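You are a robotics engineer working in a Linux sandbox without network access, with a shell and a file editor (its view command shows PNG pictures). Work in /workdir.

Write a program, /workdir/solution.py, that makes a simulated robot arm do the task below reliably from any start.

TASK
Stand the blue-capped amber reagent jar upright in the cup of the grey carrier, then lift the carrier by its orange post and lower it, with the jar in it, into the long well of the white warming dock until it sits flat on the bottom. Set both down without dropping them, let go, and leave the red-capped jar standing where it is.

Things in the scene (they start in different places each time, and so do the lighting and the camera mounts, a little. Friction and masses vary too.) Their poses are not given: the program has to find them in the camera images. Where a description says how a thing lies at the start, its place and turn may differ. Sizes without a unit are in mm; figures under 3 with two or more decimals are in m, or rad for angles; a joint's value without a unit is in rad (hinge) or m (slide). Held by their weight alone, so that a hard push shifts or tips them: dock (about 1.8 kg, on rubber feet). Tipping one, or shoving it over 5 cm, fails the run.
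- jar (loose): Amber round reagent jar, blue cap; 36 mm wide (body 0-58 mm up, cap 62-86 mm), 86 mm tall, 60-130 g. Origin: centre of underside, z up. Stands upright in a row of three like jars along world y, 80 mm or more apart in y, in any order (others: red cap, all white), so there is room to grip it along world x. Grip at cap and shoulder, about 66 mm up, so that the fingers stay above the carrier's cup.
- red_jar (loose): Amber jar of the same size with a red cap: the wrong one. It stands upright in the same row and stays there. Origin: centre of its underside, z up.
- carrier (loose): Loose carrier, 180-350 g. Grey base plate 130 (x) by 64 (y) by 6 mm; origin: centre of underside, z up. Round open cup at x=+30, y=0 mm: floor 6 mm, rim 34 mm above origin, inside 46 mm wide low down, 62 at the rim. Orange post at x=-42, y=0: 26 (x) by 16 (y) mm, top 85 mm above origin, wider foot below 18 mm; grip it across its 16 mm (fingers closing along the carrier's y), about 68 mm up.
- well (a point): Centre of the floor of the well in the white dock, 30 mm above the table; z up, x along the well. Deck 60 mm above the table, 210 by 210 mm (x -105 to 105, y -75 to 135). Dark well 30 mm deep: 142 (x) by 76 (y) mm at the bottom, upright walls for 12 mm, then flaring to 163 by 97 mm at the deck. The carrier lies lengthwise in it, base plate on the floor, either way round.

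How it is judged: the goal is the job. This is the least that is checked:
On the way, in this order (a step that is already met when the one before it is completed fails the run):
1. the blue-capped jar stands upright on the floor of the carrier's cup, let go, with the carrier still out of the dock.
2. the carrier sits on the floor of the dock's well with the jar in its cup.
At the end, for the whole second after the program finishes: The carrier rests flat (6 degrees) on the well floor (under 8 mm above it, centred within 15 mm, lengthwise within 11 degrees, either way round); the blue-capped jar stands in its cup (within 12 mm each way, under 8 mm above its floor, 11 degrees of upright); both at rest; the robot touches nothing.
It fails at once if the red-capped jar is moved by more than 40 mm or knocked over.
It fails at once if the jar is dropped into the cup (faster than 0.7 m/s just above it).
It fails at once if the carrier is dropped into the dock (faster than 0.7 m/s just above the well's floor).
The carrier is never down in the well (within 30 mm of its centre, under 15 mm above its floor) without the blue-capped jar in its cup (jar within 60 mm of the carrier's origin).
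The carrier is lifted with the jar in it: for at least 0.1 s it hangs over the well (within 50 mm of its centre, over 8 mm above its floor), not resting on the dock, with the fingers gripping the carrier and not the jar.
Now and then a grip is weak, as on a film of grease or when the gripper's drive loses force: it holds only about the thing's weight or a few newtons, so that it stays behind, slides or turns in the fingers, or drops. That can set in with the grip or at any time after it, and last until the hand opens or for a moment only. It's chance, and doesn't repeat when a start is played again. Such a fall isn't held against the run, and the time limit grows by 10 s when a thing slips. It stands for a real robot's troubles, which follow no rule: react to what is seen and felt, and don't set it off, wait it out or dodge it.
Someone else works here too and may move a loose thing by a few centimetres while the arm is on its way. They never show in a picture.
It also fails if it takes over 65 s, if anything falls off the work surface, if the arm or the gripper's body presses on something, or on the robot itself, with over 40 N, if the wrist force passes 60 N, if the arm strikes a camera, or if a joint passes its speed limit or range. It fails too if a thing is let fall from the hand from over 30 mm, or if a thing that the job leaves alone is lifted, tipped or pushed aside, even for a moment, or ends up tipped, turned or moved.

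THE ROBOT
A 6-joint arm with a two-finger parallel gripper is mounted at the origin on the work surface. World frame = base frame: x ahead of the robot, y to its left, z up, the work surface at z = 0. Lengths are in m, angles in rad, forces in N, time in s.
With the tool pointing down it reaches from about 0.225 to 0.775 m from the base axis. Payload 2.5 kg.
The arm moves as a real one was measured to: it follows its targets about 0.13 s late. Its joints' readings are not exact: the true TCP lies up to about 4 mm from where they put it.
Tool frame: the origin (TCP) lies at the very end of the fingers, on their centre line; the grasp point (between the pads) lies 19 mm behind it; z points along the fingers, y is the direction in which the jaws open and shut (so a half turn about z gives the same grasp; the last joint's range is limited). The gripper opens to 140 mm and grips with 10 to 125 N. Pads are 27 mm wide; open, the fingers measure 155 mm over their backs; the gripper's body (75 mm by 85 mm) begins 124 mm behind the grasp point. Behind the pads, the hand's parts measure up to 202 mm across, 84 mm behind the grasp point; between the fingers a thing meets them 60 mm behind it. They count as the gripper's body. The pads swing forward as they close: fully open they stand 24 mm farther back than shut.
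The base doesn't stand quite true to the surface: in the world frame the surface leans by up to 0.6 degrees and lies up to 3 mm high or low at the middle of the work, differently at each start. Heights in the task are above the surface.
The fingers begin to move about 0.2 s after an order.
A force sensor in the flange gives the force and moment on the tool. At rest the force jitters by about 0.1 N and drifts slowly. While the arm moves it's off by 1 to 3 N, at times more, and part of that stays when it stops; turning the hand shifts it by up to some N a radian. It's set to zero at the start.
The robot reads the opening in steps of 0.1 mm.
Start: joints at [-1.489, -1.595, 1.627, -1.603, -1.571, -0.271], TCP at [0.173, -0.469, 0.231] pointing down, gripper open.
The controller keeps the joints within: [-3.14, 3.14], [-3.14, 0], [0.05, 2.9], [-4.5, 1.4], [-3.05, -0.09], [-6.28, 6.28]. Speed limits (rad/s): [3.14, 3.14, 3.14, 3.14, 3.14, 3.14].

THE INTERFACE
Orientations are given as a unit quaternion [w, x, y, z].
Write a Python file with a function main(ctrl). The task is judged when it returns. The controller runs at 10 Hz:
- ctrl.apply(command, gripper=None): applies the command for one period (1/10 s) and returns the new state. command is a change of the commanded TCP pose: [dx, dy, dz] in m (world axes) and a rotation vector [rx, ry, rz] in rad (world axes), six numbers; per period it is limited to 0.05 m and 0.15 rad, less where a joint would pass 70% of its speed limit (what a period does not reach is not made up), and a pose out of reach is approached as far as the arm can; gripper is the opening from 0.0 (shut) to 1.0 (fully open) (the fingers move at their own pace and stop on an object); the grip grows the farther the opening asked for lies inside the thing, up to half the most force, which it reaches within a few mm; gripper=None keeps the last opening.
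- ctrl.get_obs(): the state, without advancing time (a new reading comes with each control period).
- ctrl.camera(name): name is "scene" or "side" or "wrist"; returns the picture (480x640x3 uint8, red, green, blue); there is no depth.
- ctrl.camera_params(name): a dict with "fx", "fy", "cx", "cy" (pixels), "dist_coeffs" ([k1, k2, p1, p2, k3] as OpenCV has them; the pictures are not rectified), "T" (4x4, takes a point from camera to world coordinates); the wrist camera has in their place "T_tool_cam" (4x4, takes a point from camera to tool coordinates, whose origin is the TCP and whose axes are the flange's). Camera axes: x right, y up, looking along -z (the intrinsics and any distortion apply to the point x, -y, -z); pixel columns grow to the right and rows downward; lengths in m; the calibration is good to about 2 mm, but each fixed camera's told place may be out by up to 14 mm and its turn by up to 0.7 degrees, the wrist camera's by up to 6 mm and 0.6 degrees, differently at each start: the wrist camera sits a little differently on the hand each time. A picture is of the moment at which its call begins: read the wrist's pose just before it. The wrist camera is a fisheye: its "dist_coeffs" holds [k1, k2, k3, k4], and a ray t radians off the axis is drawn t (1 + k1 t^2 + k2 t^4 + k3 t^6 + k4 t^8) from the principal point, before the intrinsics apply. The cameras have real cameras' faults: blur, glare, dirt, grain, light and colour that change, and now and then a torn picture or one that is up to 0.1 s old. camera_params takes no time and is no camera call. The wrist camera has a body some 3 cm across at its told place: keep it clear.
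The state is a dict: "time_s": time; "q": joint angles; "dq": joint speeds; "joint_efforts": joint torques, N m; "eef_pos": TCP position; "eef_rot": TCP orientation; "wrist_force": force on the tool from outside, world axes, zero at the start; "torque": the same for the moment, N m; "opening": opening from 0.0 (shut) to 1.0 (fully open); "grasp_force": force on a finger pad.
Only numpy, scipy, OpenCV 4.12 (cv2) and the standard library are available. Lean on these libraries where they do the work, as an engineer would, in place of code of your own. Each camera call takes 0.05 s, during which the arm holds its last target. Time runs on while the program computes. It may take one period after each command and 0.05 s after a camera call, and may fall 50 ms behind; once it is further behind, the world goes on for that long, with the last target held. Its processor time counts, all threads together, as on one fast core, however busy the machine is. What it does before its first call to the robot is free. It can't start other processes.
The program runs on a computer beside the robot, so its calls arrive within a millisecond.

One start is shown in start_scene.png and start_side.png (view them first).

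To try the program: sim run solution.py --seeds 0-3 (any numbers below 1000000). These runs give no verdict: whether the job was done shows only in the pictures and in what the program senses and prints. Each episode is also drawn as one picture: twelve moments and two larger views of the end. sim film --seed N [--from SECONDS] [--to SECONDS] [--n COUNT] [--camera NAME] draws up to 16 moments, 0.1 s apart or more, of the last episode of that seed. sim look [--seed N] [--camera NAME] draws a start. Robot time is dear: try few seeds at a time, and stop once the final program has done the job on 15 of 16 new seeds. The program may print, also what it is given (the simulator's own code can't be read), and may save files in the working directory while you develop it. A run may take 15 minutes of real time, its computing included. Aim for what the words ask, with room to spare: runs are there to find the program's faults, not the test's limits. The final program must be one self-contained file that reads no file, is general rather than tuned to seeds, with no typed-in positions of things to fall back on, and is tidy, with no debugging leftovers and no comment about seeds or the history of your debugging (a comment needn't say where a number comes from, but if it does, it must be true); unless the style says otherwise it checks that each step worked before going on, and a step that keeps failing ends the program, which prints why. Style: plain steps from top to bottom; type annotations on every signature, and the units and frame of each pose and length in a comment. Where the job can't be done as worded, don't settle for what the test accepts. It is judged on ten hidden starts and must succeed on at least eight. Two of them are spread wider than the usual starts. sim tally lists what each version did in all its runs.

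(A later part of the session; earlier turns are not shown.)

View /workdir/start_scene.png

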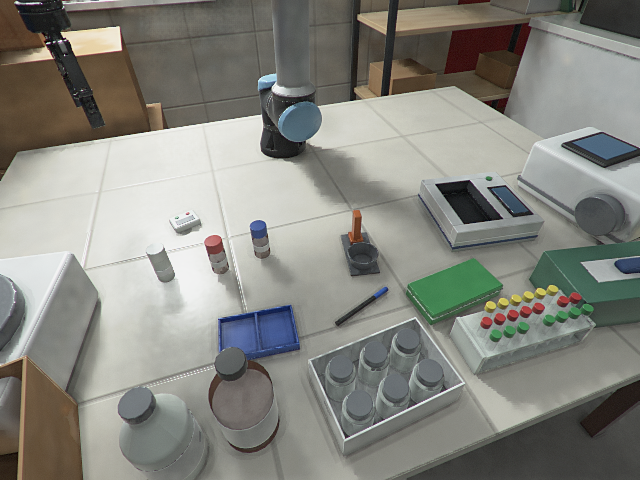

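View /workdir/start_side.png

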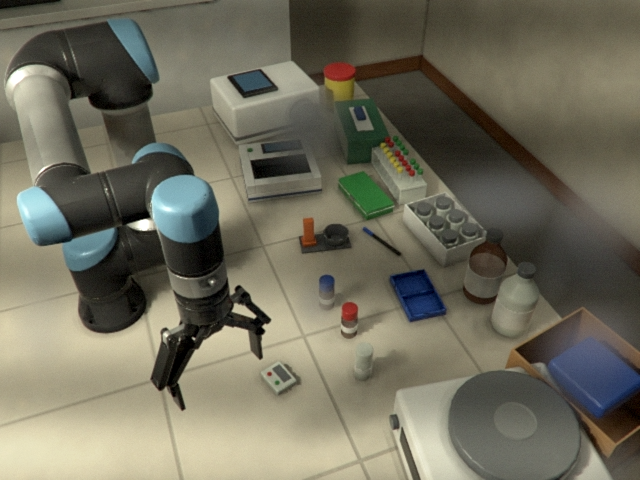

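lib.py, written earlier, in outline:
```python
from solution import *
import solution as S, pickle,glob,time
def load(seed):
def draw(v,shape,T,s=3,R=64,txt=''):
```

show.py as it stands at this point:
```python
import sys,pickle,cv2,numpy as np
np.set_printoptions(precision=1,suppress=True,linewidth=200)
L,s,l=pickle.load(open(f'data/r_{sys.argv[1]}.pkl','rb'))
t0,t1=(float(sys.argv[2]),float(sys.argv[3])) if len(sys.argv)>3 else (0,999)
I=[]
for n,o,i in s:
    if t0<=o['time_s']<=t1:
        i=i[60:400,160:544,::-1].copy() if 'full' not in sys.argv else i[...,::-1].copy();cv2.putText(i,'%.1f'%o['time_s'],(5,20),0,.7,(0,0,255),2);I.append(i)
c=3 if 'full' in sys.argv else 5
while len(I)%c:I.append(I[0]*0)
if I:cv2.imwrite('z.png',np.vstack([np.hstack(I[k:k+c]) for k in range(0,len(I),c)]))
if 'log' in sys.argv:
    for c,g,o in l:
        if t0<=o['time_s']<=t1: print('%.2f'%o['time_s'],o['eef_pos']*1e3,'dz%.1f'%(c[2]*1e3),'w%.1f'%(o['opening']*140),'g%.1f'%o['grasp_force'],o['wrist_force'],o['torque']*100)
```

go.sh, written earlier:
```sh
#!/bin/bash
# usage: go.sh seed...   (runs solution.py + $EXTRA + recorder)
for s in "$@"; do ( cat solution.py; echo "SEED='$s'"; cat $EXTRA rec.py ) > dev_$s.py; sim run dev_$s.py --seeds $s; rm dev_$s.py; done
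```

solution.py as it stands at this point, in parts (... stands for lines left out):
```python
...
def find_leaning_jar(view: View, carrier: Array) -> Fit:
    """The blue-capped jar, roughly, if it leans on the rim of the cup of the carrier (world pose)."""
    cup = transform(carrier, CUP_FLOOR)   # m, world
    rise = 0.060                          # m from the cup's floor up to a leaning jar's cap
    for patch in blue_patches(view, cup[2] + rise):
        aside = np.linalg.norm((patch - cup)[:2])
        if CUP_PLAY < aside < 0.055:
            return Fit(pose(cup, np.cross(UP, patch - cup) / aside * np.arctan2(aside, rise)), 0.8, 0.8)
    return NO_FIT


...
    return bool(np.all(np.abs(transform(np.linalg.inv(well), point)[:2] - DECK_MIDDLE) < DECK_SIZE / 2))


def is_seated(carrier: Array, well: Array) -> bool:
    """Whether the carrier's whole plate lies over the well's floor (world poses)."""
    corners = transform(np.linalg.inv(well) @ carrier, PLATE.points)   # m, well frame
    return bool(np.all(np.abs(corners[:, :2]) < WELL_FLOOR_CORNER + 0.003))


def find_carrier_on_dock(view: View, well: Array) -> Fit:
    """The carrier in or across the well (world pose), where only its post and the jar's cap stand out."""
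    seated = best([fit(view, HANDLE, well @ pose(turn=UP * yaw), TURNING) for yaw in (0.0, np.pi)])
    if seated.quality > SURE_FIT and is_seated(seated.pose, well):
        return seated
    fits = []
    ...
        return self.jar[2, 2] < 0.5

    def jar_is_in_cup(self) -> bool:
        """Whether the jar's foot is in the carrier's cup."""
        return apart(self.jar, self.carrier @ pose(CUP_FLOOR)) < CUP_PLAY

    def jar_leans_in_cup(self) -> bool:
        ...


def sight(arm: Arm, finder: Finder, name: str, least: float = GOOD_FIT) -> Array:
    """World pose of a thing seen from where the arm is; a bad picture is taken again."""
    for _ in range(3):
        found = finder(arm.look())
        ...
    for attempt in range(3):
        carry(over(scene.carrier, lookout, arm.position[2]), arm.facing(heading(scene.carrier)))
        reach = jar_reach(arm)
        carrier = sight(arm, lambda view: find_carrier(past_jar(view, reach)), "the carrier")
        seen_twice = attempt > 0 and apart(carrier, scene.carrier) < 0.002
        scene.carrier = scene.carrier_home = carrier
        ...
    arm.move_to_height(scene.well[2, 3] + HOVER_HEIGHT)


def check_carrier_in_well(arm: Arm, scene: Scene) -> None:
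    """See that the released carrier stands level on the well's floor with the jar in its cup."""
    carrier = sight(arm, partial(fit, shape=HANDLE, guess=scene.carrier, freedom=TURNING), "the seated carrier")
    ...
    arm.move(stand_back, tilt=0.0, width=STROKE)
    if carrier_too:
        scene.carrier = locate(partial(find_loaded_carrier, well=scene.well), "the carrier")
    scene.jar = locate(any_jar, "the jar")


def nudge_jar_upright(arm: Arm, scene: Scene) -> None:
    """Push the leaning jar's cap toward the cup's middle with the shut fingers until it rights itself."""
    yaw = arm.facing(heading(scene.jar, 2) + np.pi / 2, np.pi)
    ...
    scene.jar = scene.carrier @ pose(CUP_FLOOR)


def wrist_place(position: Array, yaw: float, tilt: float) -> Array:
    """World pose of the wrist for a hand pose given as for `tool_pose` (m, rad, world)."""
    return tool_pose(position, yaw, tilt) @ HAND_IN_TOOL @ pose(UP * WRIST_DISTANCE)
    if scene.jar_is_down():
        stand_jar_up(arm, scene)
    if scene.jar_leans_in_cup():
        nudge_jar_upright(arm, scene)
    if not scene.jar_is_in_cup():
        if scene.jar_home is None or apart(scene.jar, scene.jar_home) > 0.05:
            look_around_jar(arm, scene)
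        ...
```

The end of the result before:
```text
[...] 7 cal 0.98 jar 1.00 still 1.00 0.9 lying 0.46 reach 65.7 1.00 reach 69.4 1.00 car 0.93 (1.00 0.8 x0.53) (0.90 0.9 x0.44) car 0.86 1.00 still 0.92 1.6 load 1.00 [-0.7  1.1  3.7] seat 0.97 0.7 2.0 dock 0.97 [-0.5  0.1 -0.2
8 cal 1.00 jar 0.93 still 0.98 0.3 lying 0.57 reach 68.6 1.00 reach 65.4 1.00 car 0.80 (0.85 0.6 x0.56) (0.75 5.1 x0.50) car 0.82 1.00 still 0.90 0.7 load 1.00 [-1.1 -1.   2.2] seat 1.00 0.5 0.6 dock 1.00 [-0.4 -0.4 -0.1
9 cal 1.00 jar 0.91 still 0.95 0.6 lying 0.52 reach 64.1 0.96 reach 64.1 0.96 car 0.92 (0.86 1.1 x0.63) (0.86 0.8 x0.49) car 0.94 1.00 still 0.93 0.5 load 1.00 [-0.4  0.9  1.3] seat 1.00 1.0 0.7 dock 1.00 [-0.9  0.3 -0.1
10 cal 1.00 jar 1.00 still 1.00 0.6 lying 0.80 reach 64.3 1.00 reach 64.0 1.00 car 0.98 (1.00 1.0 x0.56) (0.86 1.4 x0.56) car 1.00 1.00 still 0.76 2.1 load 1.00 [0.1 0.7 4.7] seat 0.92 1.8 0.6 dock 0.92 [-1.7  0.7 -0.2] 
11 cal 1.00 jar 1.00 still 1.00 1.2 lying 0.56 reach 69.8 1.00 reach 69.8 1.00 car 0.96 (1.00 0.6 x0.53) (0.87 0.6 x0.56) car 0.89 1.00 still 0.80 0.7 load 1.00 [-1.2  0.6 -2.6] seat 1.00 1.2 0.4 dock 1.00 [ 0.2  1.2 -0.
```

```bash
cd /workdir; ./go.sh 160 177 143 | grep -v -E "^1 run|printed"; . f.sh; f 125 "(.016,43,.025,5)"; f 158 "(.016,14,.0158,2)"; f 101 "(.016,16,.0158,999)"
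```

```text
seed 160: ran (68.32 s, 4.57 s of it while the program computed)
  peaks (forces smoothed over 0.04 s; joint_speed as a share of its limit): {'wrist_N': 10.34, 'joint_speed': 0.46}; upsets: ['jar was moved 26 mm at 8.3 s']
    Attempt 1 failed at 14.9 s: the carrier was not seen.
    Attempt 2 failed at 27.2 s: the grip fell to 34 N.
    Attempt 3 failed at 34.9 s: the carrier was not seen.
    Done: the carrier sits in the well with the jar in its cup.
seed 160 drawn, picture: /workdir/pics/film_38_160.png
seed 177: ran (30.69 s, 1.39 s of it while the program computed)
  peaks (forces smoothed over 0.04 s; joint_speed as a share of its limit): {'wrist_N': 9.74, 'joint_speed': 0.46}
    Done: the carrier sits in the well with the jar in its cup.
seed 177 drawn, picture: /workdir/pics/film_39_177.png
seed 143: ran (30.18 s, 1.18 s of it while the program computed)
  peaks (forces smoothed over 0.04 s; joint_speed as a share of its limit): {'wrist_N': 13.43, 'joint_speed': 0.34}
    Done: the carrier sits in the well with the jar in its cup.
seed 143 drawn, picture: /workdir/pics/film_40_143.png
seed 125: stopped at 65.00 s: out of time (65.0 s, 7.7 s of it while the program computed)
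  peaks (forces smoothed over 0.04 s; joint_speed as a share of its limit): {'wrist_N': 15.43, 'joint_speed': 0.69}; upsets: ['jar was moved 32 mm at 4.3 s']
  printed:
    Attempt 1 failed at 25.4 s: the grip fell to 0 N.
    Attempt 2 failed at 35.1 s: the carrier was not seen.
    Attempt 3 failed at 62.7 s: the carrier was not seen.
seed 125 drawn, picture: /workdir/pics/film_41_125.png
125 8.3s:62N w33.6 z47 | 17.6s:0N w56.0 z53 | 20.7s:62N w14.2 z49 | 25.4s:0N w25.0 z119 | 31.4s:7N w-0.1 z96 | 32.4s:4N w-0.0 z102 | 32.5s:0N w-0.0 z108
seed 158: ran (41.85 s, 1.75 s of it while the program computed)
  peaks (forces smoothed over 0.04 s; joint_speed as a share of its limit): {'wrist_N': 10.03, 'joint_speed': 0.36}; upsets: ['jar was moved 27 mm at 4.7 s']
  printed:
    Attempt 1 failed at 23.1 s: the grip fell to 5 N.
    Done: the carrier sits in the well with the jar in its cup.
seed 158 drawn, picture: /workdir/pics/film_42_158.png
158 8.6s:62N w33.7 z48 | 18.1s:0N w56.2 z52 | 21.4s:62N w14.2 z50 | 23.1s:5N w15.8 z156 | 23.3s:64N w14.1 z156 | 29.6s:0N w36.5 z52 | 32.6s:62N w14.2 z50 | 39.4s:0N w36.6 z79
seed 101: stopped at 56.53 s: the force at the wrist passed 60 N (56.53 s, 5.04 s of it while the program computed)
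  peaks (forces smoothed over 0.04 s; joint_speed as a share of its limit): {'wrist_N': 64.85, 'joint_speed': 0.57}
  printed:
    Attempt 1 failed at 23.2 s: the grip fell to 5 N.
    Attempt 2 failed at 34.8 s: the jar in the cup was not seen.
seed 101 drawn, picture: /workdir/pics/film_43_101.png
101 8.1s:62N w33.7 z48 | 18.2s:0N w56.1 z51 | 21.3s:62N w14.1 z49 | 23.2s:5N w15.8 z156 | 32.3s:0N w38.2 z57
```

```bash
cd /workdir; python3 - <<'E'
from lib import *
def im(v,t=''):
    i=v.image[20:360,130:514,::-1].astype(np.uint8).copy();cv2.putText(i,'%.1f '%v.t+t,(5,20),0,.7,(0,0,255),2);return i
A=[v for v in load(125) if v.t>25.5];B=[v for v in load(101) if v.t>23.2];C=[v for v in load(160) if 14<v.t<15]
print([round(v.t,1) for v in A],[round(v.t,1) for v in B])
I=[im(v) for v in A[:1]+A[2:3]+A[5:8]]+[im(v) for v in (B[:2]+B[5:])[:10]]
for v in C[:5]:
    f=find_carrier(past_jar(v,.066));I.append(draw(v,CARRIER,f.pose,3,64,'%.2f'%f.quality)[22:362])
sheet(I,5)
E
python3 show.py 125 30 33 log | cut -c1-80
```

View /workdir/z.png

View /workdir/pics/film_43_101.png

```text
[27.6, 27.7, 34.0, 34.4, 34.8, 37.2, 41.6, 43.8, 45.8, 48.1, 48.3, 50.4, 60.3, 61.1, 61.8] [23.5, 34.1, 34.3, 34.5, 34.6, 37.0, 37.2, 42.1, 44.2, 46.4, 48.6, 52.6, 52.9, 53.0]
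30.05 [261.8 261.4 117.7] dz-16.2 w0.0 g0.0 [-3.1 -2.5  0.7] [-1.8  5.3 -1.2]
30.15 [261.6 261.4 102.3] dz-11.9 w0.0 g0.0 [-3.1 -3.3 -0.1] [-3.1  5.4 -0.4]
30.25 [261.4 261.2  90.2] dz-4.4 w0.0 g0.0 [-3.6 -3.2  0.8] [-4.3  4.8 -0.4]
30.35 [261.3 261.2  83.7] dz0.2 w0.0 g0.0 [-3.3 -3.2 -0.2] [-3.6  4.4 -0.4]
30.45 [261.8 261.6  82. ] dz0.6 w0.0 g0.0 [-2.7 -3.5 -0.7] [-4.8  3.7 -1. ]
30.55 [262.9 262.4  82.1] dz0.9 w0.0 g0.0 [-3.5 -3.5 -0.2] [-3.5  5.8 -1.3]
30.65 [264.8 263.8  82.8] dz1.2 w0.0 g0.0 [-3.  -3.9 -0.4] [-3.7  5.7 -1.5]
30.75 [267.4 265.7  84. ] dz1.5 w0.0 g0.0 [-2.7 -3.4 -0.5] [-2.1  4.1 -1.9]
30.85 [270.6 268.   85.4] dz1.7 w0.0 g0.0 [-3.8 -3.9  0. ] [-3.2  6.2 -1.9]
30.95 [274.4 270.7  87.1] dz1.9 w0.0 g0.0 [-3.5 -3.9 -0.5] [-3.1  4.9 -1.6]
31.05 [278.6 273.7  88.9] dz2.0 w0.0 g0.0 [-2.6 -2.7 -0.3] [-2.2  5.2 -0.5]
31.15 [282.8 276.8  90.7] dz2.0 w-0.0 g0.1 [-3.1 -3.4 -0.1] [-4.7 10.2  0.6]
31.25 [287.2 280.   92.7] dz1.9 w-0.0 g0.2 [-3.2 -4.4  1.3] [-10.8  19.5  -0.1]
31.35 [291.4 283.1  94.5] dz1.7 w-0.0 g2.1 [-7.  -4.7  1.7] [-67.1 119.8   1.8]
31.45 [294.5 285.5  96. ] dz1.5 w-0.1 g7.2 [-13.4  -9.7   5.7] [-228.9  376.5   
31.55 [298.  288.1  97.5] dz1.2 w-0.1 g5.7 [-12.2  -8.8   4.8] [-183.2  298.8   
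31.65 [301.  290.3  98.8] dz0.9 w-0.1 g5.9 [-12.5  -8.    4.5] [-181.7  313.6   
31.75 [303.2 291.9  99.8] dz0.6 w-0.1 g5.7 [-11.8  -8.2   4.7] [-174.1  307.9   
31.85 [304.8 293.1 100.5] dz0.2 w-0.1 g5.6 [-12.1  -8.6   4.9] [-174.9  305.2   
31.95 [305.5 293.6 100.8] dz0.0 w-0.1 g5.6 [-12.1  -8.5   5.5] [-177.9  307.7   
32.05 [305.7 293.7 100.9] dz0.0 w-0.1 g5.7 [-12.1  -8.7   5.5] [-179.6  311.4   
32.15 [305.7 293.7 100.9] dz0.0 w-0.1 g5.7 [-12.2  -9.    5.5] [-180.8  312.4   
32.25 [305.7 293.8 100.9] dz0.0 w-0.1 g5.7 [-12.   -8.9   5.4] [-180.6  312.6   
32.35 [305.7 293.7 101.8] dz6.6 w-0.0 g4.0 [-9.1 -7.6  2.9] [-127.9  224.5    4.
32.45 [306.3 294.1 107.7] dz15.9 w-0.0 g0.0 [-3.6 -3.4 -0.4] [-2.4  3.1  0.1]
32.55 [306.7 294.2 120.3] dz15.9 w-0.0 g0.0 [-3.  -3.5 -0.4] [-2.2  3.4 -1.4]
32.65 [307.  294.4 134.4] dz6.6 w-0.0 g0.0 [-3.  -2.7  0.1] [-1.   3.8 -1.1]
32.75 [307.3 294.4 142.9] dz0.0 w-0.0 g0.0 [-3.2 -2.6  0.9] [-3.1  8.3 -0.9]
32.85 [309.4 294.5 145.5] dz0.0 w-0.0 g0.0 [-2.9 -4.3 -1. ] [-4.4 11.2 -0.9]
32.95 [315.  294.9 146.2] dz0.0 w22.3 g0.0 [-3.8 -4.2 -0.4] [-4.2 12.2 -0.7]
```

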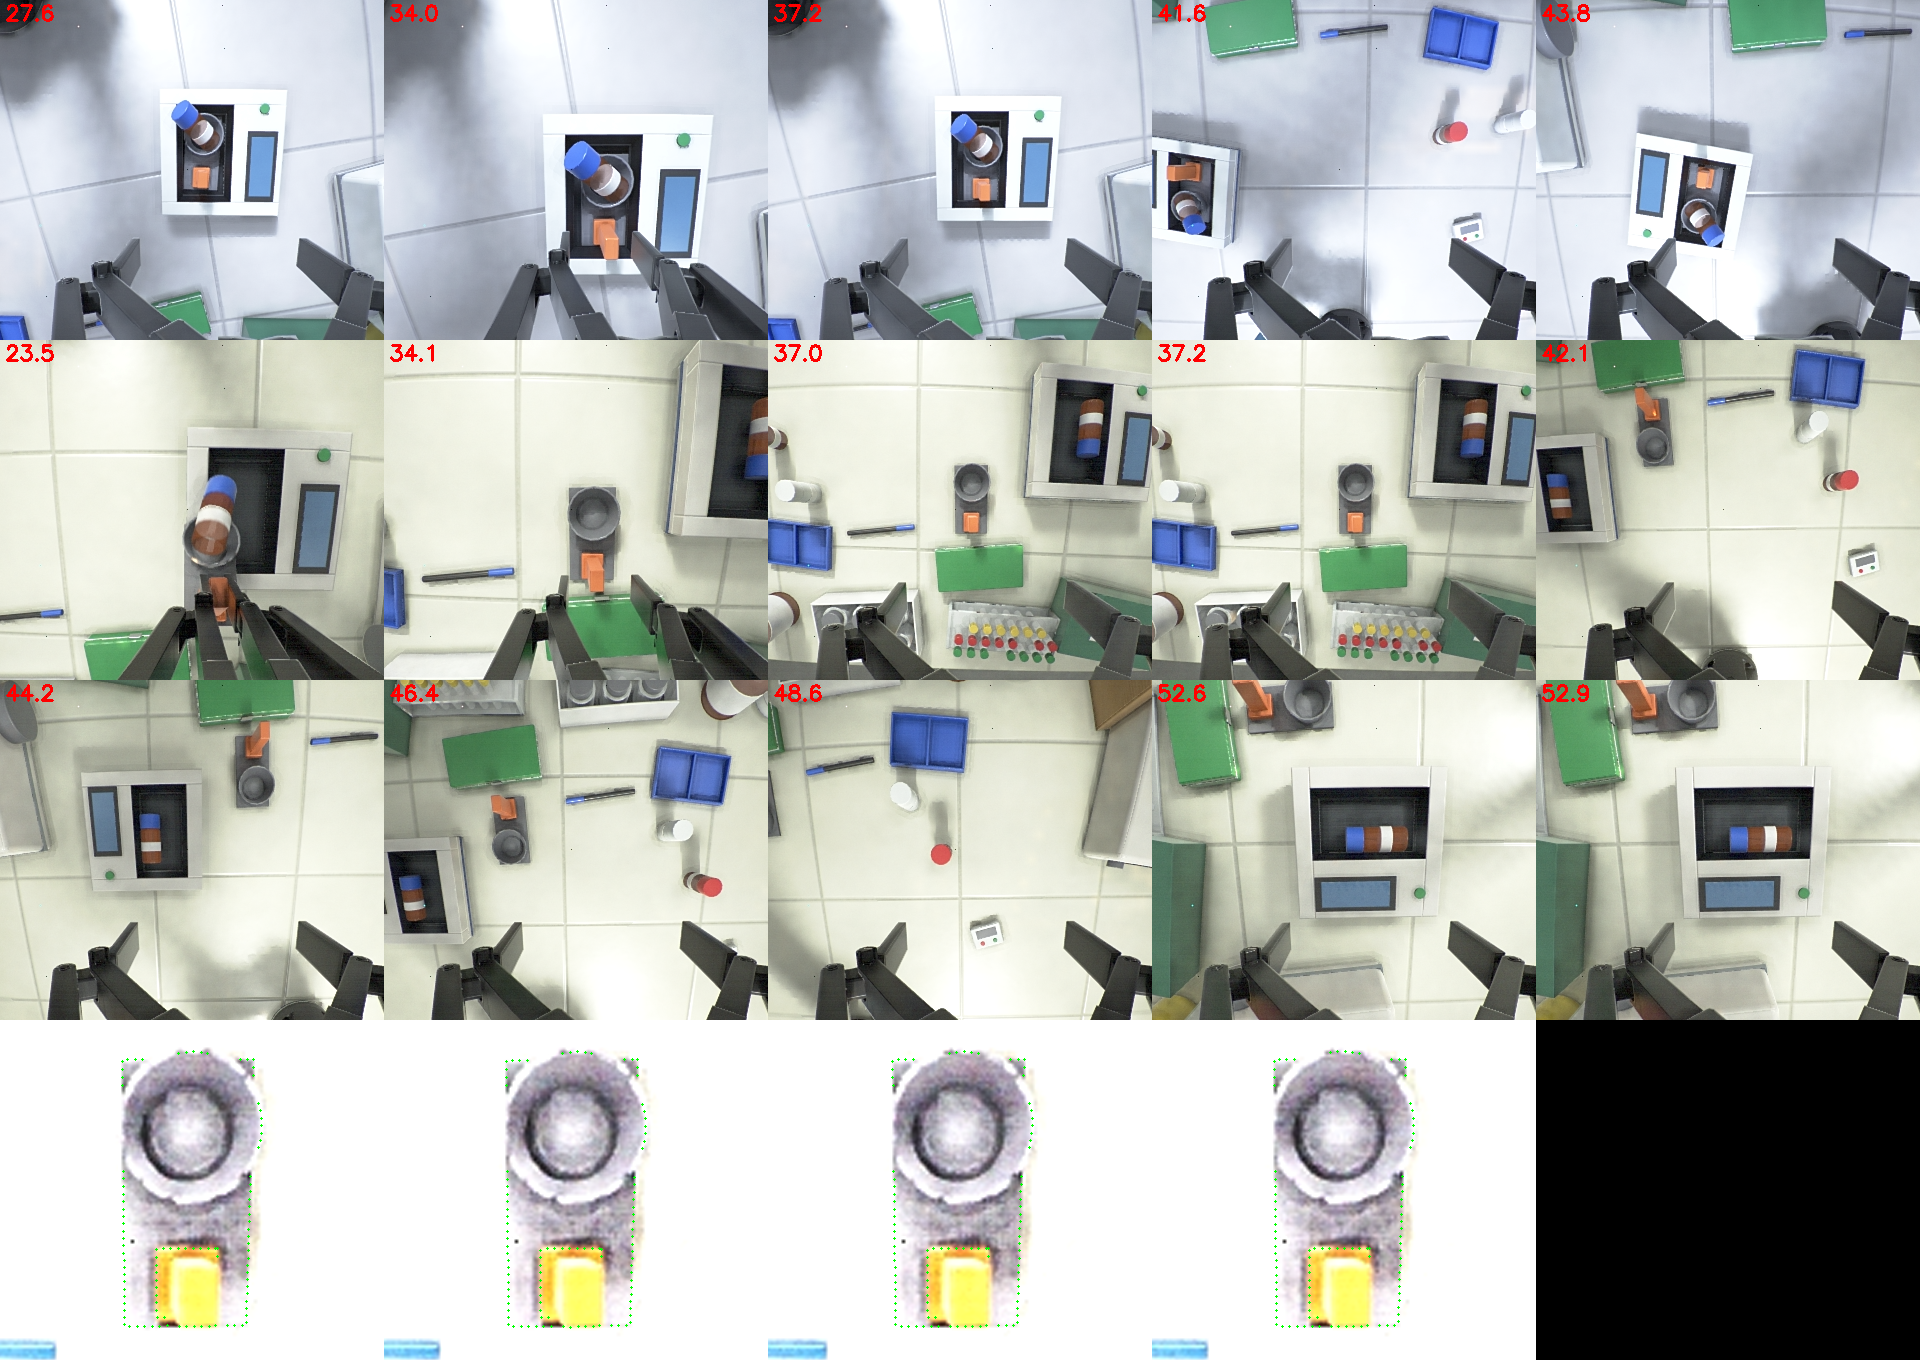

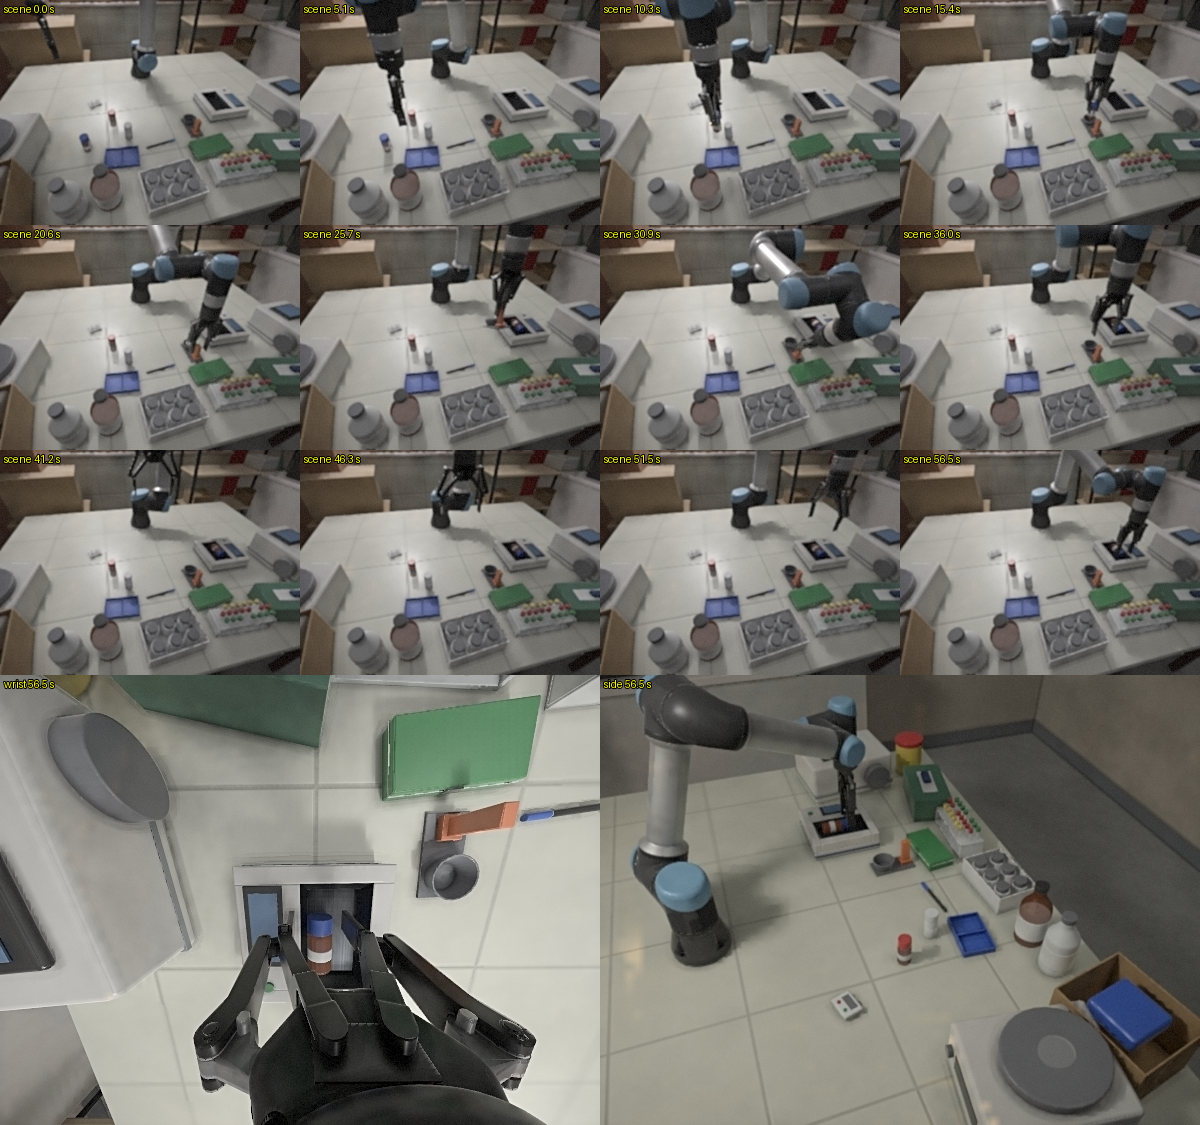

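```bash
cd /workdir; python3 - <<'E'
s=open('solution.py').read()
def R(a,b):
    global s
    assert s.count(a)==1,(s.count(a),a)
    s=s.replace(a,b)
a=s.index("def nudge_jar_upright");b=s.index("def wrist_place")
s=s[:a]+'''def straighten_jar(arm: Arm, scene: Scene) -> None:
    """Grip the jar that leans in the cup along its axis, and turn it upright a little above the cup's floor."""
    yaw = arm.facing(heading(scene.jar, 2), np.pi)
    tilt = -np.arccos(scene.jar[2, 2]) * np.cos(yaw - heading(scene.jar, 2))
    arm.move(transform(scene.jar, JAR_GRIP) + UP * 0.08, yaw, tilt, JAR_OPENING, settle=False)
    arm.move(transform(scene.jar, JAR_GRIP), speed=LIFT_SPEED)
    arm.grip(JAR_WIDTH, "leaning jar")
    arm.move(arm.position + UP * CUP_DEPTH / 2, speed=LIFT_SPEED, least_grip=FIRM_GRIP, settle=False)
    arm.move(transform(scene.carrier, CUP_FLOOR + JAR_GRIP + UP * 0.8 * CUP_DEPTH), tilt=0.0,
             speed=LIFT_SPEED, least_grip=ANY_GRIP)


'''+s[b:]
R("        nudge_jar_upright(arm, scene)\n","        straighten_jar(arm, scene)\n        set_jar_in_cup(arm, scene)\n")
R('''    rise = 0.060                          # m from the cup's floor up to a leaning jar's cap
    for patch in blue_patches(view, cup[2] + rise):
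        aside = np.linalg.norm((patch - cup)[:2])
        if CUP_PLAY < aside < 0.055:
            return Fit(pose(cup, np.cross(UP, patch - cup) / aside * np.arctan2(aside, rise)), 0.8, 0.8)
''','''    cap_rise, foot_rise = 0.068, 0.016    # m from the cup's floor up to a leaning jar's cap and underside
    for patch in blue_patches(view, cup[2] + cap_rise):
        aside = np.linalg.norm((patch - cup)[:2])
        if CUP_PLAY < aside < 0.055:
            lean = np.cross(UP, patch - cup) / aside * np.arctan2(aside, cap_rise - foot_rise)
            return Fit(pose(patch, lean) @ pose(-CAP_MIDDLE), 0.8, 0.8)
''')
R('''        """Whether the jar's foot is in the carrier's cup."""
        return apart(self.jar, self.carrier @ pose(CUP_FLOOR)) < CUP_PLAY''','''        """Whether the jar's foot is in the carrier's cup."""
        return apart(self.jar, self.carrier @ pose(CUP_FLOOR)) < 2 * CUP_PLAY''')
a=s.index("def is_seated");b=s.index("def find_carrier_on_dock");seated=s[a:b];s=s[:a]+s[b:]
R("def check_carrier_in_well(",seated+"def check_carrier_in_well(")
R("and is_seated(seated.pose, well):","and apart(seated.pose, well) < 0.012:")
R('''find_carrier(past_jar(view, reach)), "the carrier")''','''find_carrier(past_jar(view, reach)), "the carrier", least=0.52)''')
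R('''    scene.jar = locate(any_jar, "the jar")
''','''    scene.jar = locate(any_jar, "the jar")
    if not scene.jar_is_in_cup() and on_dock(transform(scene.jar, CAP_MIDDLE), scene.well):
        raise StepFailed("the jar has fallen onto the dock, where it cannot be picked up")
''')
R('''"""World pose of a thing seen from where the arm is; a bad picture is taken again."""''','''"""World pose of a thing, seen from where the arm is with a quality over `least`, in up to 3 pictures."""''')
open('solution.py','w').write(s)
E
. f.sh; f 125 "(.016,43,.025,5)"; ./go.sh 160 | grep -v -E "^1 run|printed"; awk 'length>112' solution.py; sed -n '/^# -* steps/,$p' solution.py
```

```text
seed 125: ran (59.09 s, 2.44 s of it while the program computed)
  peaks (forces smoothed over 0.04 s; joint_speed as a share of its limit): {'wrist_N': 15.78, 'joint_speed': 0.47}; upsets: ['jar was moved 32 mm at 4.3 s']
  printed:
    Attempt 1 failed at 25.4 s: the grip fell to 0 N.
    Attempt 2 failed at 37.7 s: the jar in the cup was not seen.
    Done: the carrier sits in the well with the jar in its cup.
seed 125 drawn, picture: /workdir/pics/film_44_125.png
125 8.3s:62N w33.6 z47 | 17.6s:0N w56.0 z53 | 20.7s:62N w14.2 z49 | 25.4s:0N w25.0 z119 | 31.2s:63N w33.1 z82 | 35.1s:0N w55.4 z93 | 43.6s:61N w34.1 z78 | 47.1s:0N w56.4 z91 | 51.2s:63N w14.2 z79 | 56.6s:0N w36.6 z79
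seed 160: ran (37.05 s, 1.9 s of it while the program computed)
  peaks (forces smoothed over 0.04 s; joint_speed as a share of its limit): {'wrist_N': 8.57, 'joint_speed': 0.46}; upsets: ['jar was moved 26 mm at 8.3 s']
    Attempt 1 failed at 23.1 s: the grip fell to 23 N.
    Done: the carrier sits in the well with the jar in its cup.
seed 160 drawn, picture: /workdir/pics/film_45_160.png
    """Places (m, world) of the jars of any colour around the jar at the world pose `jar`, by their round tops."""
        arm.move(arm.position + (SURVEY_POSITIONS[0] - arm.position) / steps_left, arm.yaw - arm.yaw / steps_left)
# ---------------------------------------------------------------- steps

# Grasp points (m, world) from which the camera covers the arm's reach.
SURVEY_POSITIONS = np.array([(0.36, -0.02, 0.34), (0.37, 0.25, 0.30), (0.48, 0.0, 0.30),
                             (0.42, -0.28, 0.30), (0.25, -0.25, 0.30), (0.25, 0.25, 0.30)])
# Heights of the grasp point, m, world.
SURVEY_HEIGHT = 0.28
LOOKOUT_HEIGHT = 0.20       # the camera sees a jar and its neighbours
HOVER_HEIGHT = 0.135        # the empty fingers clear the jars and the post
CARRY_HEIGHT = 0.175        # what they hold clears the jars and the post
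# Openings, m.
JAR_OPENING = 0.064
POST_OPENING = 0.060
# Least and greatest x, y (m, level axes at the grasp point) of the hand's parts about as low as a jar's top.
UPRIGHT_HAND = np.array([(-0.018, -0.075), (0.018, 0.075)])
LEANING_HAND = np.array([(-0.110, -0.060), (0.025, 0.060)])

HEIGHT_DOUBT = 0.010        # m by which a surface may lie above or below where it is expected
ATTEMPTS = 7


@dataclass
class Scene:
    """Where things were last seen (world poses)."""
    jar: Array
    carrier: Array
    well: Array
    carrier_home: Array             # where the carrier last stood on the table
    jar_home: Array | None = None   # where the jar stood when its neighbours were noted
    neighbours: list[Array] = field(default_factory=list)   # their tops, m, world

    def jar_is_down(self) -> bool:
        """Whether the jar lies on its side."""
        return self.jar[2, 2] < 0.5

    def jar_is_in_cup(self) -> bool:
        """Whether the jar's foot is in the carrier's cup."""
        return apart(self.jar, self.carrier @ pose(CUP_FLOOR)) < 2 * CUP_PLAY

    def jar_leans_in_cup(self) -> bool:
        """Whether the jar is in the cup but not square to its floor."""
        return self.jar_is_in_cup() and self.jar[:3, 2] @ self.carrier[:3, 2] < 0.99


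def sight(arm: Arm, finder: Finder, name: str, least: float = GOOD_FIT) -> Array:
    """World pose of a thing, seen from where the arm is with a quality over `least`, in up to 3 pictures."""
    for _ in range(3):
        found = finder(arm.look())
        if found.quality > least:
            return found.pose
        arm.wait(1)
    raise StepFailed(f"{name} was not seen")


def check_not_moved(arm: Arm, finder: Finder, place: Array, name: str) -> None:
    """Before the fingers close, fail if a thing is seen away from `place` (world pose)."""
    found = finder(arm.look())
    if found.quality > SURE_FIT and apart(found.pose, place) > 0.007:
        raise StepFailed(f"{name} has moved")


def survey(arm: Arm, finders: dict[str, Finder]) -> list[Array]:
    """Look the table over until every named thing is found; returns their world poses."""
    found = dict.fromkeys(finders, NO_FIT)
    for count, position in enumerate(SURVEY_POSITIONS):
        arm.move(position, arm.facing(0.0), width=STROKE)
        view = arm.look()
        for name, finder in finders.items():
            if found[name].quality < SURE_FIT:
                found[name] = best([found[name], finder(view)])
        missing = [name for name in finders if found[name].quality < (SURE_FIT if count < 3 else GOOD_FIT)]
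        if not missing:
            return [thing.pose for thing in found.values()]
    raise StepFailed(f"could not find {' or '.join(missing)}")


def calibrate_camera(arm: Arm) -> None:
    """Correct the wrist camera's mount from where it sees the fingertips."""
    plain, usable = 0.85, 0.4   # qualities of fit
    quality, mount = 0.0, arm.mount
    for steps_left in (4, 3, 2, 1, 0):
        view = arm.look()
        view.screens = []
        fingers = fit(view, gripper_shape(arm.width()), view.tool, MOUNT_ERROR, (12, 8, 4, 2))
        if fingers.quality > quality:
            quality, mount = fingers.quality, np.linalg.inv(fingers.pose) @ view.camera
        if quality > plain or steps_left == 0:
            break
        # A step toward the survey pose gives another background and other glare.
        arm.move(arm.position + (SURVEY_POSITIONS[0] - arm.position) / steps_left, arm.yaw - arm.yaw / steps_left)
    if quality < usable:
        raise StepFailed("the fingertips were not recognised in the wrist picture")
    arm.mount = mount


def find_things(arm: Arm) -> Scene:
    """Find the jar, the carrier and the well."""
    jar, carrier, well = survey(arm, {"the jar": find_jar, "the carrier": find_carrier, "the well": find_well})
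    return Scene(jar, carrier, well, carrier_home=carrier)


def roomiest(place: Array, yaws: Sequence[float], footprint: Array, scene: Scene) -> float:
    """The first of `yaws` (rad, world) at which the hand, over the world pose `place`, has room enough.

    If none leaves room enough to the other jars and the post, the one that leaves most.
    """
    enough = 0.020   # m
    obstacles = np.array(scene.neighbours + [transform(scene.carrier, POST_GRIP)])   # m, world

    def room(yaw: float) -> float:
        local = transform(np.linalg.inv(pose(place[:3, 3], UP * yaw)), obstacles)[:, :2]
        return min(enough, np.linalg.norm(local - local.clip(*footprint), axis=1).min() - JAR_WIDTH / 2)

    return max(yaws, key=room)


def along_x(arm: Arm, scene: Scene) -> float:
    """Of the two yaws (rad, world) at which the fingers close along x, the one nearer the carrier's."""
    return arm.facing(nearest(np.pi / 2, heading(scene.carrier), np.pi))


def look_around_jar(arm: Arm, scene: Scene) -> None:
    """With the camera straight over the standing jar, note the jars around it."""
    yaw = along_x(arm, scene)
    arm.move(over(pose(scene.jar[:3, 3], UP * yaw), (-0.09, 0, 0), LOOKOUT_HEIGHT), yaw, 0.0, STROKE)
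    scene.jar = scene.jar_home = sight(arm, find_jar, "the jar")
    scene.neighbours = find_neighbours(arm.look(), scene.jar)


def pick_jar(arm: Arm, scene: Scene) -> None:
    """Grip the standing jar at cap and shoulder, along x unless something is in the way, and lift it."""
    yaws = along_x(arm, scene) + np.radians(sorted(range(-80, 91, 10), key=abs))
    yaw = arm.facing(roomiest(scene.jar, yaws, UPRIGHT_HAND, scene))
    arm.move(over(scene.jar, JAR_GRIP, HOVER_HEIGHT), yaw, 0.0, JAR_OPENING)
    scene.jar = sight(arm, find_jar, "the jar")
    yaw = arm.facing(roomiest(scene.jar, [yaw, *yaws], UPRIGHT_HAND, scene), np.pi)
    arm.move(over(scene.jar, JAR_GRIP, HOVER_HEIGHT), yaw, settle=False)
    arm.move(transform(scene.jar, JAR_GRIP), speed=CARRY_SPEED)
    check_not_moved(arm, find_jar, scene.jar, "the jar")
    arm.grip(JAR_WIDTH, "jar")
    arm.move_to_height(CARRY_HEIGHT, LIFT_SPEED, FIRM_GRIP, settle=False)


def jar_reach(arm: Arm) -> float:
    """How far (m) the held jar's underside hangs below the grasp point."""
    return -(np.linalg.inv(arm.hand()) @ sight(arm, find_held_jar, "the jar in the hand"))[2, 3]


def past_jar(view: View, reach: float) -> View:
    """`view`, told that the held jar screens it down to `reach` (m) below the grasp point."""
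    view.screens.append(transform(view.hand, JAR_BULK - UP * reach))
    return view


def carrier_still_at(view: View, place: Array) -> bool:
    """Whether what can be seen of the carrier is within a few mm of `place` (world pose)."""
    found = fit(view, CARRIER, place, SLIDING, (3, 2))
    return found.match > GOOD_FIT and apart(found.pose, place) < 0.005


def bring_jar_over_cup(arm: Arm, scene: Scene) -> None:
    """Carry the jar to just above the cup's rim, following the carrier if it is moved."""
    lookout = (-0.085, 0, 0)   # m, carrier frame: from above here the jar does not hide the carrier
    carry = partial(arm.move, speed=CARRY_SPEED, least_grip=ANY_GRIP)
    for attempt in range(3):
        carry(over(scene.carrier, lookout, arm.position[2]), arm.facing(heading(scene.carrier)))
        reach = jar_reach(arm)
        carrier = sight(arm, lambda view: find_carrier(past_jar(view, reach)), "the carrier", least=0.52)
        seen_twice = attempt > 0 and apart(carrier, scene.carrier) < 0.002
        scene.carrier = scene.carrier_home = carrier
        above_post = CARRY_HEIGHT - JAR_GRIP[2] + reach                                  # m, world
        above_rim = transform(carrier, CUP_FLOOR)[2] + CUP_DEPTH + HEIGHT_DOUBT + reach   # m, world
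        for height in (above_post, above_rim):
            carry(over(carrier, CUP_FLOOR, height), arm.facing(heading(carrier)))
            if not (seen_twice or carrier_still_at(past_jar(arm.look(), reach), carrier)):
                break
        else:
            return
        arm.move_to_height(above_post, LIFT_SPEED, ANY_GRIP, settle=False)
    raise StepFailed("the carrier does not stay under the jar")


def set_jar_in_cup(arm: Arm, scene: Scene) -> None:
    """Lower the jar until it stands on the cup's floor, and let go."""
    floor = transform(scene.carrier, CUP_FLOOR)[2]   # m, world
    early = arm.lower_until_touch(floor + jar_reach(arm), 1.5 * HEIGHT_DOUBT) > 1.5 * HEIGHT_DOUBT
    if early and arm.position[2] - jar_reach(arm) - floor > 1.5 * HEIGHT_DOUBT:   # not because it slid
        raise StepFailed("the jar stopped above the cup's floor")
    arm.release()
    arm.move_to_height(HOVER_HEIGHT, settle=False)
    scene.jar = scene.carrier @ pose(CUP_FLOOR)


def check_jar_in_cup(arm: Arm, scene: Scene) -> None:
    """From above the post, see where the carrier is and that the jar stands in its cup."""
    arm.move(over(scene.carrier, POST_GRIP, scene.carrier[2, 3] + HOVER_HEIGHT),
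             arm.facing(heading(scene.carrier)), 0.0, POST_OPENING)
    scene.carrier = sight(arm, partial(find_loaded_carrier, well=scene.well), "the carrier")
    if not on_dock(transform(scene.carrier, POST_GRIP), scene.well):
        scene.carrier_home = scene.carrier
    scene.jar = sight(arm, partial(find_jar_in_cup, carrier=scene.carrier), "the jar in the cup")


def pick_carrier(arm: Arm, scene: Scene) -> None:
    """Grip the post, with the camera on the cup's side, and lift the carrier."""
    arm.move(transform(scene.carrier, (POST_GRIP[0], 0, HOVER_HEIGHT)),
             arm.facing(heading(scene.carrier)), slope(scene.carrier), settle=False)
    arm.move(transform(scene.carrier, POST_GRIP), speed=CARRY_SPEED)
    check_not_moved(arm, partial(find_loaded_carrier, well=scene.well), scene.carrier, "the carrier")
    arm.grip(POST_WIDTH, "post")
    arm.move(np.r_[arm.position[:2], CARRY_HEIGHT], tilt=0.0, speed=LIFT_SPEED, least_grip=FIRM_GRIP,
             settle=False)


def check_load(arm: Arm) -> None:
    """See, by the cap's place in the hand, that the carrier hangs level with the jar in it."""
    for _ in range(3):
        view = arm.look()
        cup = view.hand @ pose(CUP_FLOOR - POST_GRIP)
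        jar = fit_cap(view, cup, np.maximum(SLIDING, SINKING), (10, 5, 2))
        if jar.quality > GOOD_FIT and apart(jar.pose, cup) < CUP_PLAY and abs(jar.pose - cup)[2, 3] < 0.015:
            return
    raise StepFailed("the carrier or the jar has shifted in the hand")


def bring_carrier_over_well(arm: Arm, scene: Scene) -> None:
    """Carry the carrier to the mouth of the well and line it up by the rim seen around it."""
    def find_rim(view: View) -> Fit:
        view.screens += [transform(view.hand, part.points - POST_GRIP) for part in LOADED_CARRIER]
        return fit(view, WELL, seat, TURNING).as_seen()

    yaw = arm.facing(heading(scene.well), np.pi)
    seat = pose(scene.well[:3, 3], UP * yaw)                # world pose of the seated carrier
    mouth = POST_GRIP + UP * (WELL_DEPTH + HEIGHT_DOUBT)    # grasp point, m, in that frame
    arm.move(over(seat, POST_GRIP, CARRY_HEIGHT), yaw, speed=CARRY_SPEED, least_grip=FIRM_GRIP, settle=False)
    check_load(arm)
    arm.move(transform(seat, mouth), speed=LIFT_SPEED, least_grip=ANY_GRIP)
    scene.carrier = sight(arm, find_rim, "the well's rim")
    scene.jar = scene.carrier @ pose(CUP_FLOOR)
    scene.well = pose(scene.carrier[:3, 3], UP * nearest(heading(scene.carrier), heading(scene.well), np.pi))
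    arm.move(over(scene.carrier, POST_GRIP, arm.position[2]), arm.facing(heading(scene.carrier)),
             speed=LIFT_SPEED, least_grip=ANY_GRIP, settle=False)


def set_carrier_in_well(arm: Arm, scene: Scene) -> None:
    """Lower the carrier until it sits on the well's floor, and let go."""
    if arm.lower_until_touch(transform(scene.carrier, POST_GRIP)[2], 1.5 * HEIGHT_DOUBT) > 0.8 * WELL_DEPTH:
        raise StepFailed("the carrier stopped at the mouth of the well")
    arm.release()
    arm.move_to_height(scene.well[2, 3] + HOVER_HEIGHT)


def is_seated(carrier: Array, well: Array) -> bool:
    """Whether the carrier's whole plate lies over the well's floor (world poses)."""
    corners = transform(np.linalg.inv(well) @ carrier, PLATE.points)   # m, well frame
    return bool(np.all(np.abs(corners[:, :2]) < WELL_FLOOR_CORNER + 0.003))


def check_carrier_in_well(arm: Arm, scene: Scene) -> None:
    """See that the released carrier stands level on the well's floor with the jar in its cup."""
    carrier = sight(arm, partial(fit, shape=HANDLE, guess=scene.carrier, freedom=TURNING), "the seated carrier")
    if not is_seated(carrier, scene.well):
        raise StepFailed("the carrier is not on the well's floor")
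    sight(arm, partial(find_jar_in_cup, carrier=carrier), "the jar in the seated carrier")


# ---------------------------------------------------------------- recovering

def put_jar_back(arm: Arm) -> None:
    """Bring the held jar back over the place where it was gripped."""
    most_slide = 0.040   # m; any farther and it would have left the pads
    place = arm.gripped_at
    if apart(arm.hand(), place) > 0.005:
        arm.move_to_height(CARRY_HEIGHT + most_slide / 2, LIFT_SPEED, settle=False)
        arm.move(np.r_[place[:2, 3], arm.position[2]], arm.facing(heading(place)), slope(place),
                 speed=CARRY_SPEED, settle=False)
    arm.move_to_height(min(arm.position[2], place[2, 3] + most_slide), LIFT_SPEED)
    arm.lower_until_touch(place[2, 3], 0.002)


def put_carrier_back(arm: Arm, home: Array) -> None:
    """Set the held carrier down at `home` (world pose); if it has swung in the fingers, toe first."""
    hanging = sight(arm, find_held_carrier, "the carrier in the hand", least=0.4)
    hand_on_carrier = np.linalg.inv(hanging) @ arm.hand()   # carrier frame
    swing = -slope(hanging)
    just_above = pose(UP * HEIGHT_DOUBT) @ home
    path = [pitched(just_above, angle, TOE) @ hand_on_carrier for angle in np.linspace(swing, 0, 5)]
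    clear = path[0][2, 3] + CARRY_HEIGHT - POST_GRIP[2] - HEIGHT_DOUBT   # m, world
    if apart(arm.hand(), home @ pose(POST_GRIP)) > 0.02:
        arm.move_to_height(clear, LIFT_SPEED, settle=False)
        arm.move(np.r_[path[0][:2, 3], clear], arm.facing(heading(home)), speed=CARRY_SPEED, settle=False)
    arm.move(path[0][:3, 3] + UP * 2 * HEIGHT_DOUBT, arm.facing(heading(home)), speed=LIFT_SPEED)
    early = arm.lower_until_touch(path[0][2, 3] - HEIGHT_DOUBT, -HEIGHT_DOUBT)
    extra = early if early > 1.5 * HEIGHT_DOUBT else 0.0   # m by which it hangs lower than it seemed
    for hand in path[1:]:
        arm.move(hand[:3, 3] + UP * extra, tilt=slope(hand), speed=LIFT_SPEED, settle=False)
    arm.wait(2)
    arm.lower_until_touch(arm.position[2] - HEIGHT_DOUBT, HEIGHT_DOUBT)


def empty_hand(arm: Arm, scene: Scene) -> bool:
    """Put back whatever the fingers still hold, let go and rise; True if they held something."""
    arm.wait(3)
    held = arm.holds(JAR_WIDTH) or arm.holds(POST_WIDTH)
    if held:
        if np.linalg.norm(arm.position - arm.gripped_at[:3, 3]) < 0.035:
            arm.lower_until_touch(arm.gripped_at[2, 3], 0.002)
        elif arm.holds(JAR_WIDTH):
            put_jar_back(arm)
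        else:
            put_carrier_back(arm, scene.carrier_home)
            scene.carrier, scene.jar = scene.carrier_home, scene.carrier_home @ pose(CUP_FLOOR)
    if not arm.holds(0.0):
        arm.release()
    arm.move_to_height(max(arm.position[2] + 0.05, HOVER_HEIGHT), settle=False)
    return held


def look_again(arm: Arm, scene: Scene, carrier_too: bool) -> None:
    """Find the jar afresh, standing or lying, and if asked the carrier, on the table or on the dock."""
    def any_jar(view: View) -> Fit:
        in_cup = find_jar_in_cup(view, scene.carrier)
        if in_cup.quality > GOOD_FIT:
            return in_cup
        standing = find_jar(view)
        if apart(standing.pose, scene.carrier @ pose(CUP_FLOOR)) < 0.048:   # m: no room to stand this near
            standing = NO_FIT
        return best([standing, find_fallen_jar(view), find_leaning_jar(view, scene.carrier)])

    def locate(finder: Finder, name: str) -> Array:
        found = finder(arm.look())
        return found.pose if found.quality > GOOD_FIT else survey(arm, {name: finder})[0]

    stand_back = over(pose(arm.position, UP * arm.yaw), (-0.05, 0, 0), SURVEY_HEIGHT)
    arm.move(stand_back, tilt=0.0, width=STROKE)
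    if carrier_too:
        scene.carrier = locate(partial(find_loaded_carrier, well=scene.well), "the carrier")
    scene.jar = locate(any_jar, "the jar")
    if not scene.jar_is_in_cup() and on_dock(transform(scene.jar, CAP_MIDDLE), scene.well):
        raise StepFailed("the jar has fallen onto the dock, where it cannot be picked up")


def straighten_jar(arm: Arm, scene: Scene) -> None:
    """Grip the jar that leans in the cup along its axis, and turn it upright a little above the cup's floor."""
    yaw = arm.facing(heading(scene.jar, 2), np.pi)
    tilt = -np.arccos(scene.jar[2, 2]) * np.cos(yaw - heading(scene.jar, 2))
    arm.move(transform(scene.jar, JAR_GRIP) + UP * 0.08, yaw, tilt, JAR_OPENING, settle=False)
    arm.move(transform(scene.jar, JAR_GRIP), speed=LIFT_SPEED)
    arm.grip(JAR_WIDTH, "leaning jar")
    arm.move(arm.position + UP * CUP_DEPTH / 2, speed=LIFT_SPEED, least_grip=FIRM_GRIP, settle=False)
    arm.move(transform(scene.carrier, CUP_FLOOR + JAR_GRIP + UP * 0.8 * CUP_DEPTH), tilt=0.0,
             speed=LIFT_SPEED, least_grip=ANY_GRIP)


def wrist_place(position: Array, yaw: float, tilt: float) -> Array:
    """World pose of the wrist for a hand pose given as for `tool_pose` (m, rad, world)."""
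    return tool_pose(position, yaw, tilt) @ HAND_IN_TOOL @ pose(UP * WRIST_DISTANCE)


def can_lean(position: Array, yaw: float, tilt: float) -> bool:
    """Whether the arm neither folds onto itself nor overreaches for such a hand pose (m, rad, world)."""
    return WRIST_REACH[0] < np.hypot(*wrist_place(position, yaw, tilt)[:2, 3]) < WRIST_REACH[1]


def stand_jar_up(arm: Arm, scene: Scene) -> None:
    """Grip the fallen jar with the hand leaning over its cap, and swing it upright where it stood."""
    arm.move(over(scene.jar, (0, 0, 0), HOVER_HEIGHT), arm.facing(heading(scene.jar, 2)), 0.0, JAR_OPENING)
    jar = sight(arm, find_fallen_jar, "the fallen jar")
    for lean in np.radians([40, 25]):
        if can_lean(transform(jar, FALLEN_JAR_GRIP), heading(jar, 2), -lean):
            break
    else:
        raise StepFailed("the fallen jar lies where the hand cannot lean over it")
    on_table = 0.022    # m, world: height of the grasp point when the leaning fingertips touch down
    pad_swing = 0.005   # m of room that the pads need below them as they close
    arm.move(over(jar, FALLEN_JAR_GRIP, HOVER_HEIGHT), arm.facing(heading(jar, 2)), -lean, settle=False)
    arm.move_to_height(on_table + HEIGHT_DOUBT, CARRY_SPEED)
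    arm.lower_until_touch(on_table, HEIGHT_DOUBT)
    arm.move(arm.position + UP * pad_swing, settle=False)
    arm.grip(JAR_WIDTH, "fallen jar")
    arm.move_to_height(CARRY_HEIGHT, CARRY_SPEED, FIRM_GRIP, settle=False)

    # The wrist comes down low, so it is kept toward the carrier, away from the tall things around the work.
    home = pose(over(jar, FALLEN_JAR_GRIP, 0.0)) if scene.jar_home is None else scene.jar_home
    tilt = np.pi / 2 - lean
    yaws = [yaw for yaw in np.radians(np.arange(0, 360, 15)) if can_lean(home[:3, 3], yaw, tilt)]
    yaws.sort(key=lambda yaw: apart(wrist_place(home[:3, 3], yaw, tilt), scene.carrier_home))
    yaw = arm.facing(roomiest(home, yaws, LEANING_HAND, scene))
    off_axis = on_table + pad_swing - JAR_WIDTH / 2   # m from the jar's axis to the grasp point
    arm.move(over(pose(home[:3, 3], UP * yaw), (-off_axis, 0, 0), CARRY_HEIGHT), yaw, tilt,
             speed=CARRY_SPEED, least_grip=FIRM_GRIP, settle=False)
    arm.move_to_height(FALLEN_JAR_GRIP[2] + 1.5 * HEIGHT_DOUBT, CARRY_SPEED, FIRM_GRIP)
    arm.lower_until_touch(FALLEN_JAR_GRIP[2], HEIGHT_DOUBT)
    arm.release()
    arm.move_to_height(HOVER_HEIGHT, settle=False)
    scene.jar = home


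# ---------------------------------------------------------------- the job

def do_job(arm: Arm, scene: Scene) -> None:
    """Do what is left of the job; each step raises StepFailed if it did not work."""
    if scene.jar_is_down():
        stand_jar_up(arm, scene)
    if scene.jar_leans_in_cup():
        straighten_jar(arm, scene)
        set_jar_in_cup(arm, scene)
    if not scene.jar_is_in_cup():
        if scene.jar_home is None or apart(scene.jar, scene.jar_home) > 0.05:
            look_around_jar(arm, scene)
        pick_jar(arm, scene)
        bring_jar_over_cup(arm, scene)
        set_jar_in_cup(arm, scene)
    check_jar_in_cup(arm, scene)
    pick_carrier(arm, scene)
    bring_carrier_over_well(arm, scene)
    set_carrier_in_well(arm, scene)
    check_carrier_in_well(arm, scene)


def recover(arm: Arm, scene: Scene, failure: StepFailed) -> None:
    """After a failed step, empty the hand and find again whatever may have moved."""
    put_back = empty_hand(arm, scene)
    if not isinstance(failure, WeakGrip):
        look_again(arm, scene, carrier_too=True)
    elif not put_back:
        look_again(arm, scene, carrier_too=scene.jar_is_in_cup())


def main(ctrl: Any) -> None:
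    """Do the job, picking it up again after a failed step; stop, saying why, if that does not help."""
    arm = Arm(ctrl)
    try:
        calibrate_camera(arm)
        scene = find_things(arm)
        for attempt in range(1, ATTEMPTS + 1):
            try:
                do_job(arm, scene)
                print("Done: the carrier sits in the well with the jar in its cup.")
                return
            except StepFailed as failure:
                print(f"Attempt {attempt} failed at {ctrl.get_obs()['time_s']:.1f} s: {failure}.")
                recover(arm, scene, failure)
        print(f"Stopped: all {ATTEMPTS} attempts failed.")
    except StepFailed as failure:
        print(f"Stopped: {failure}.")
```

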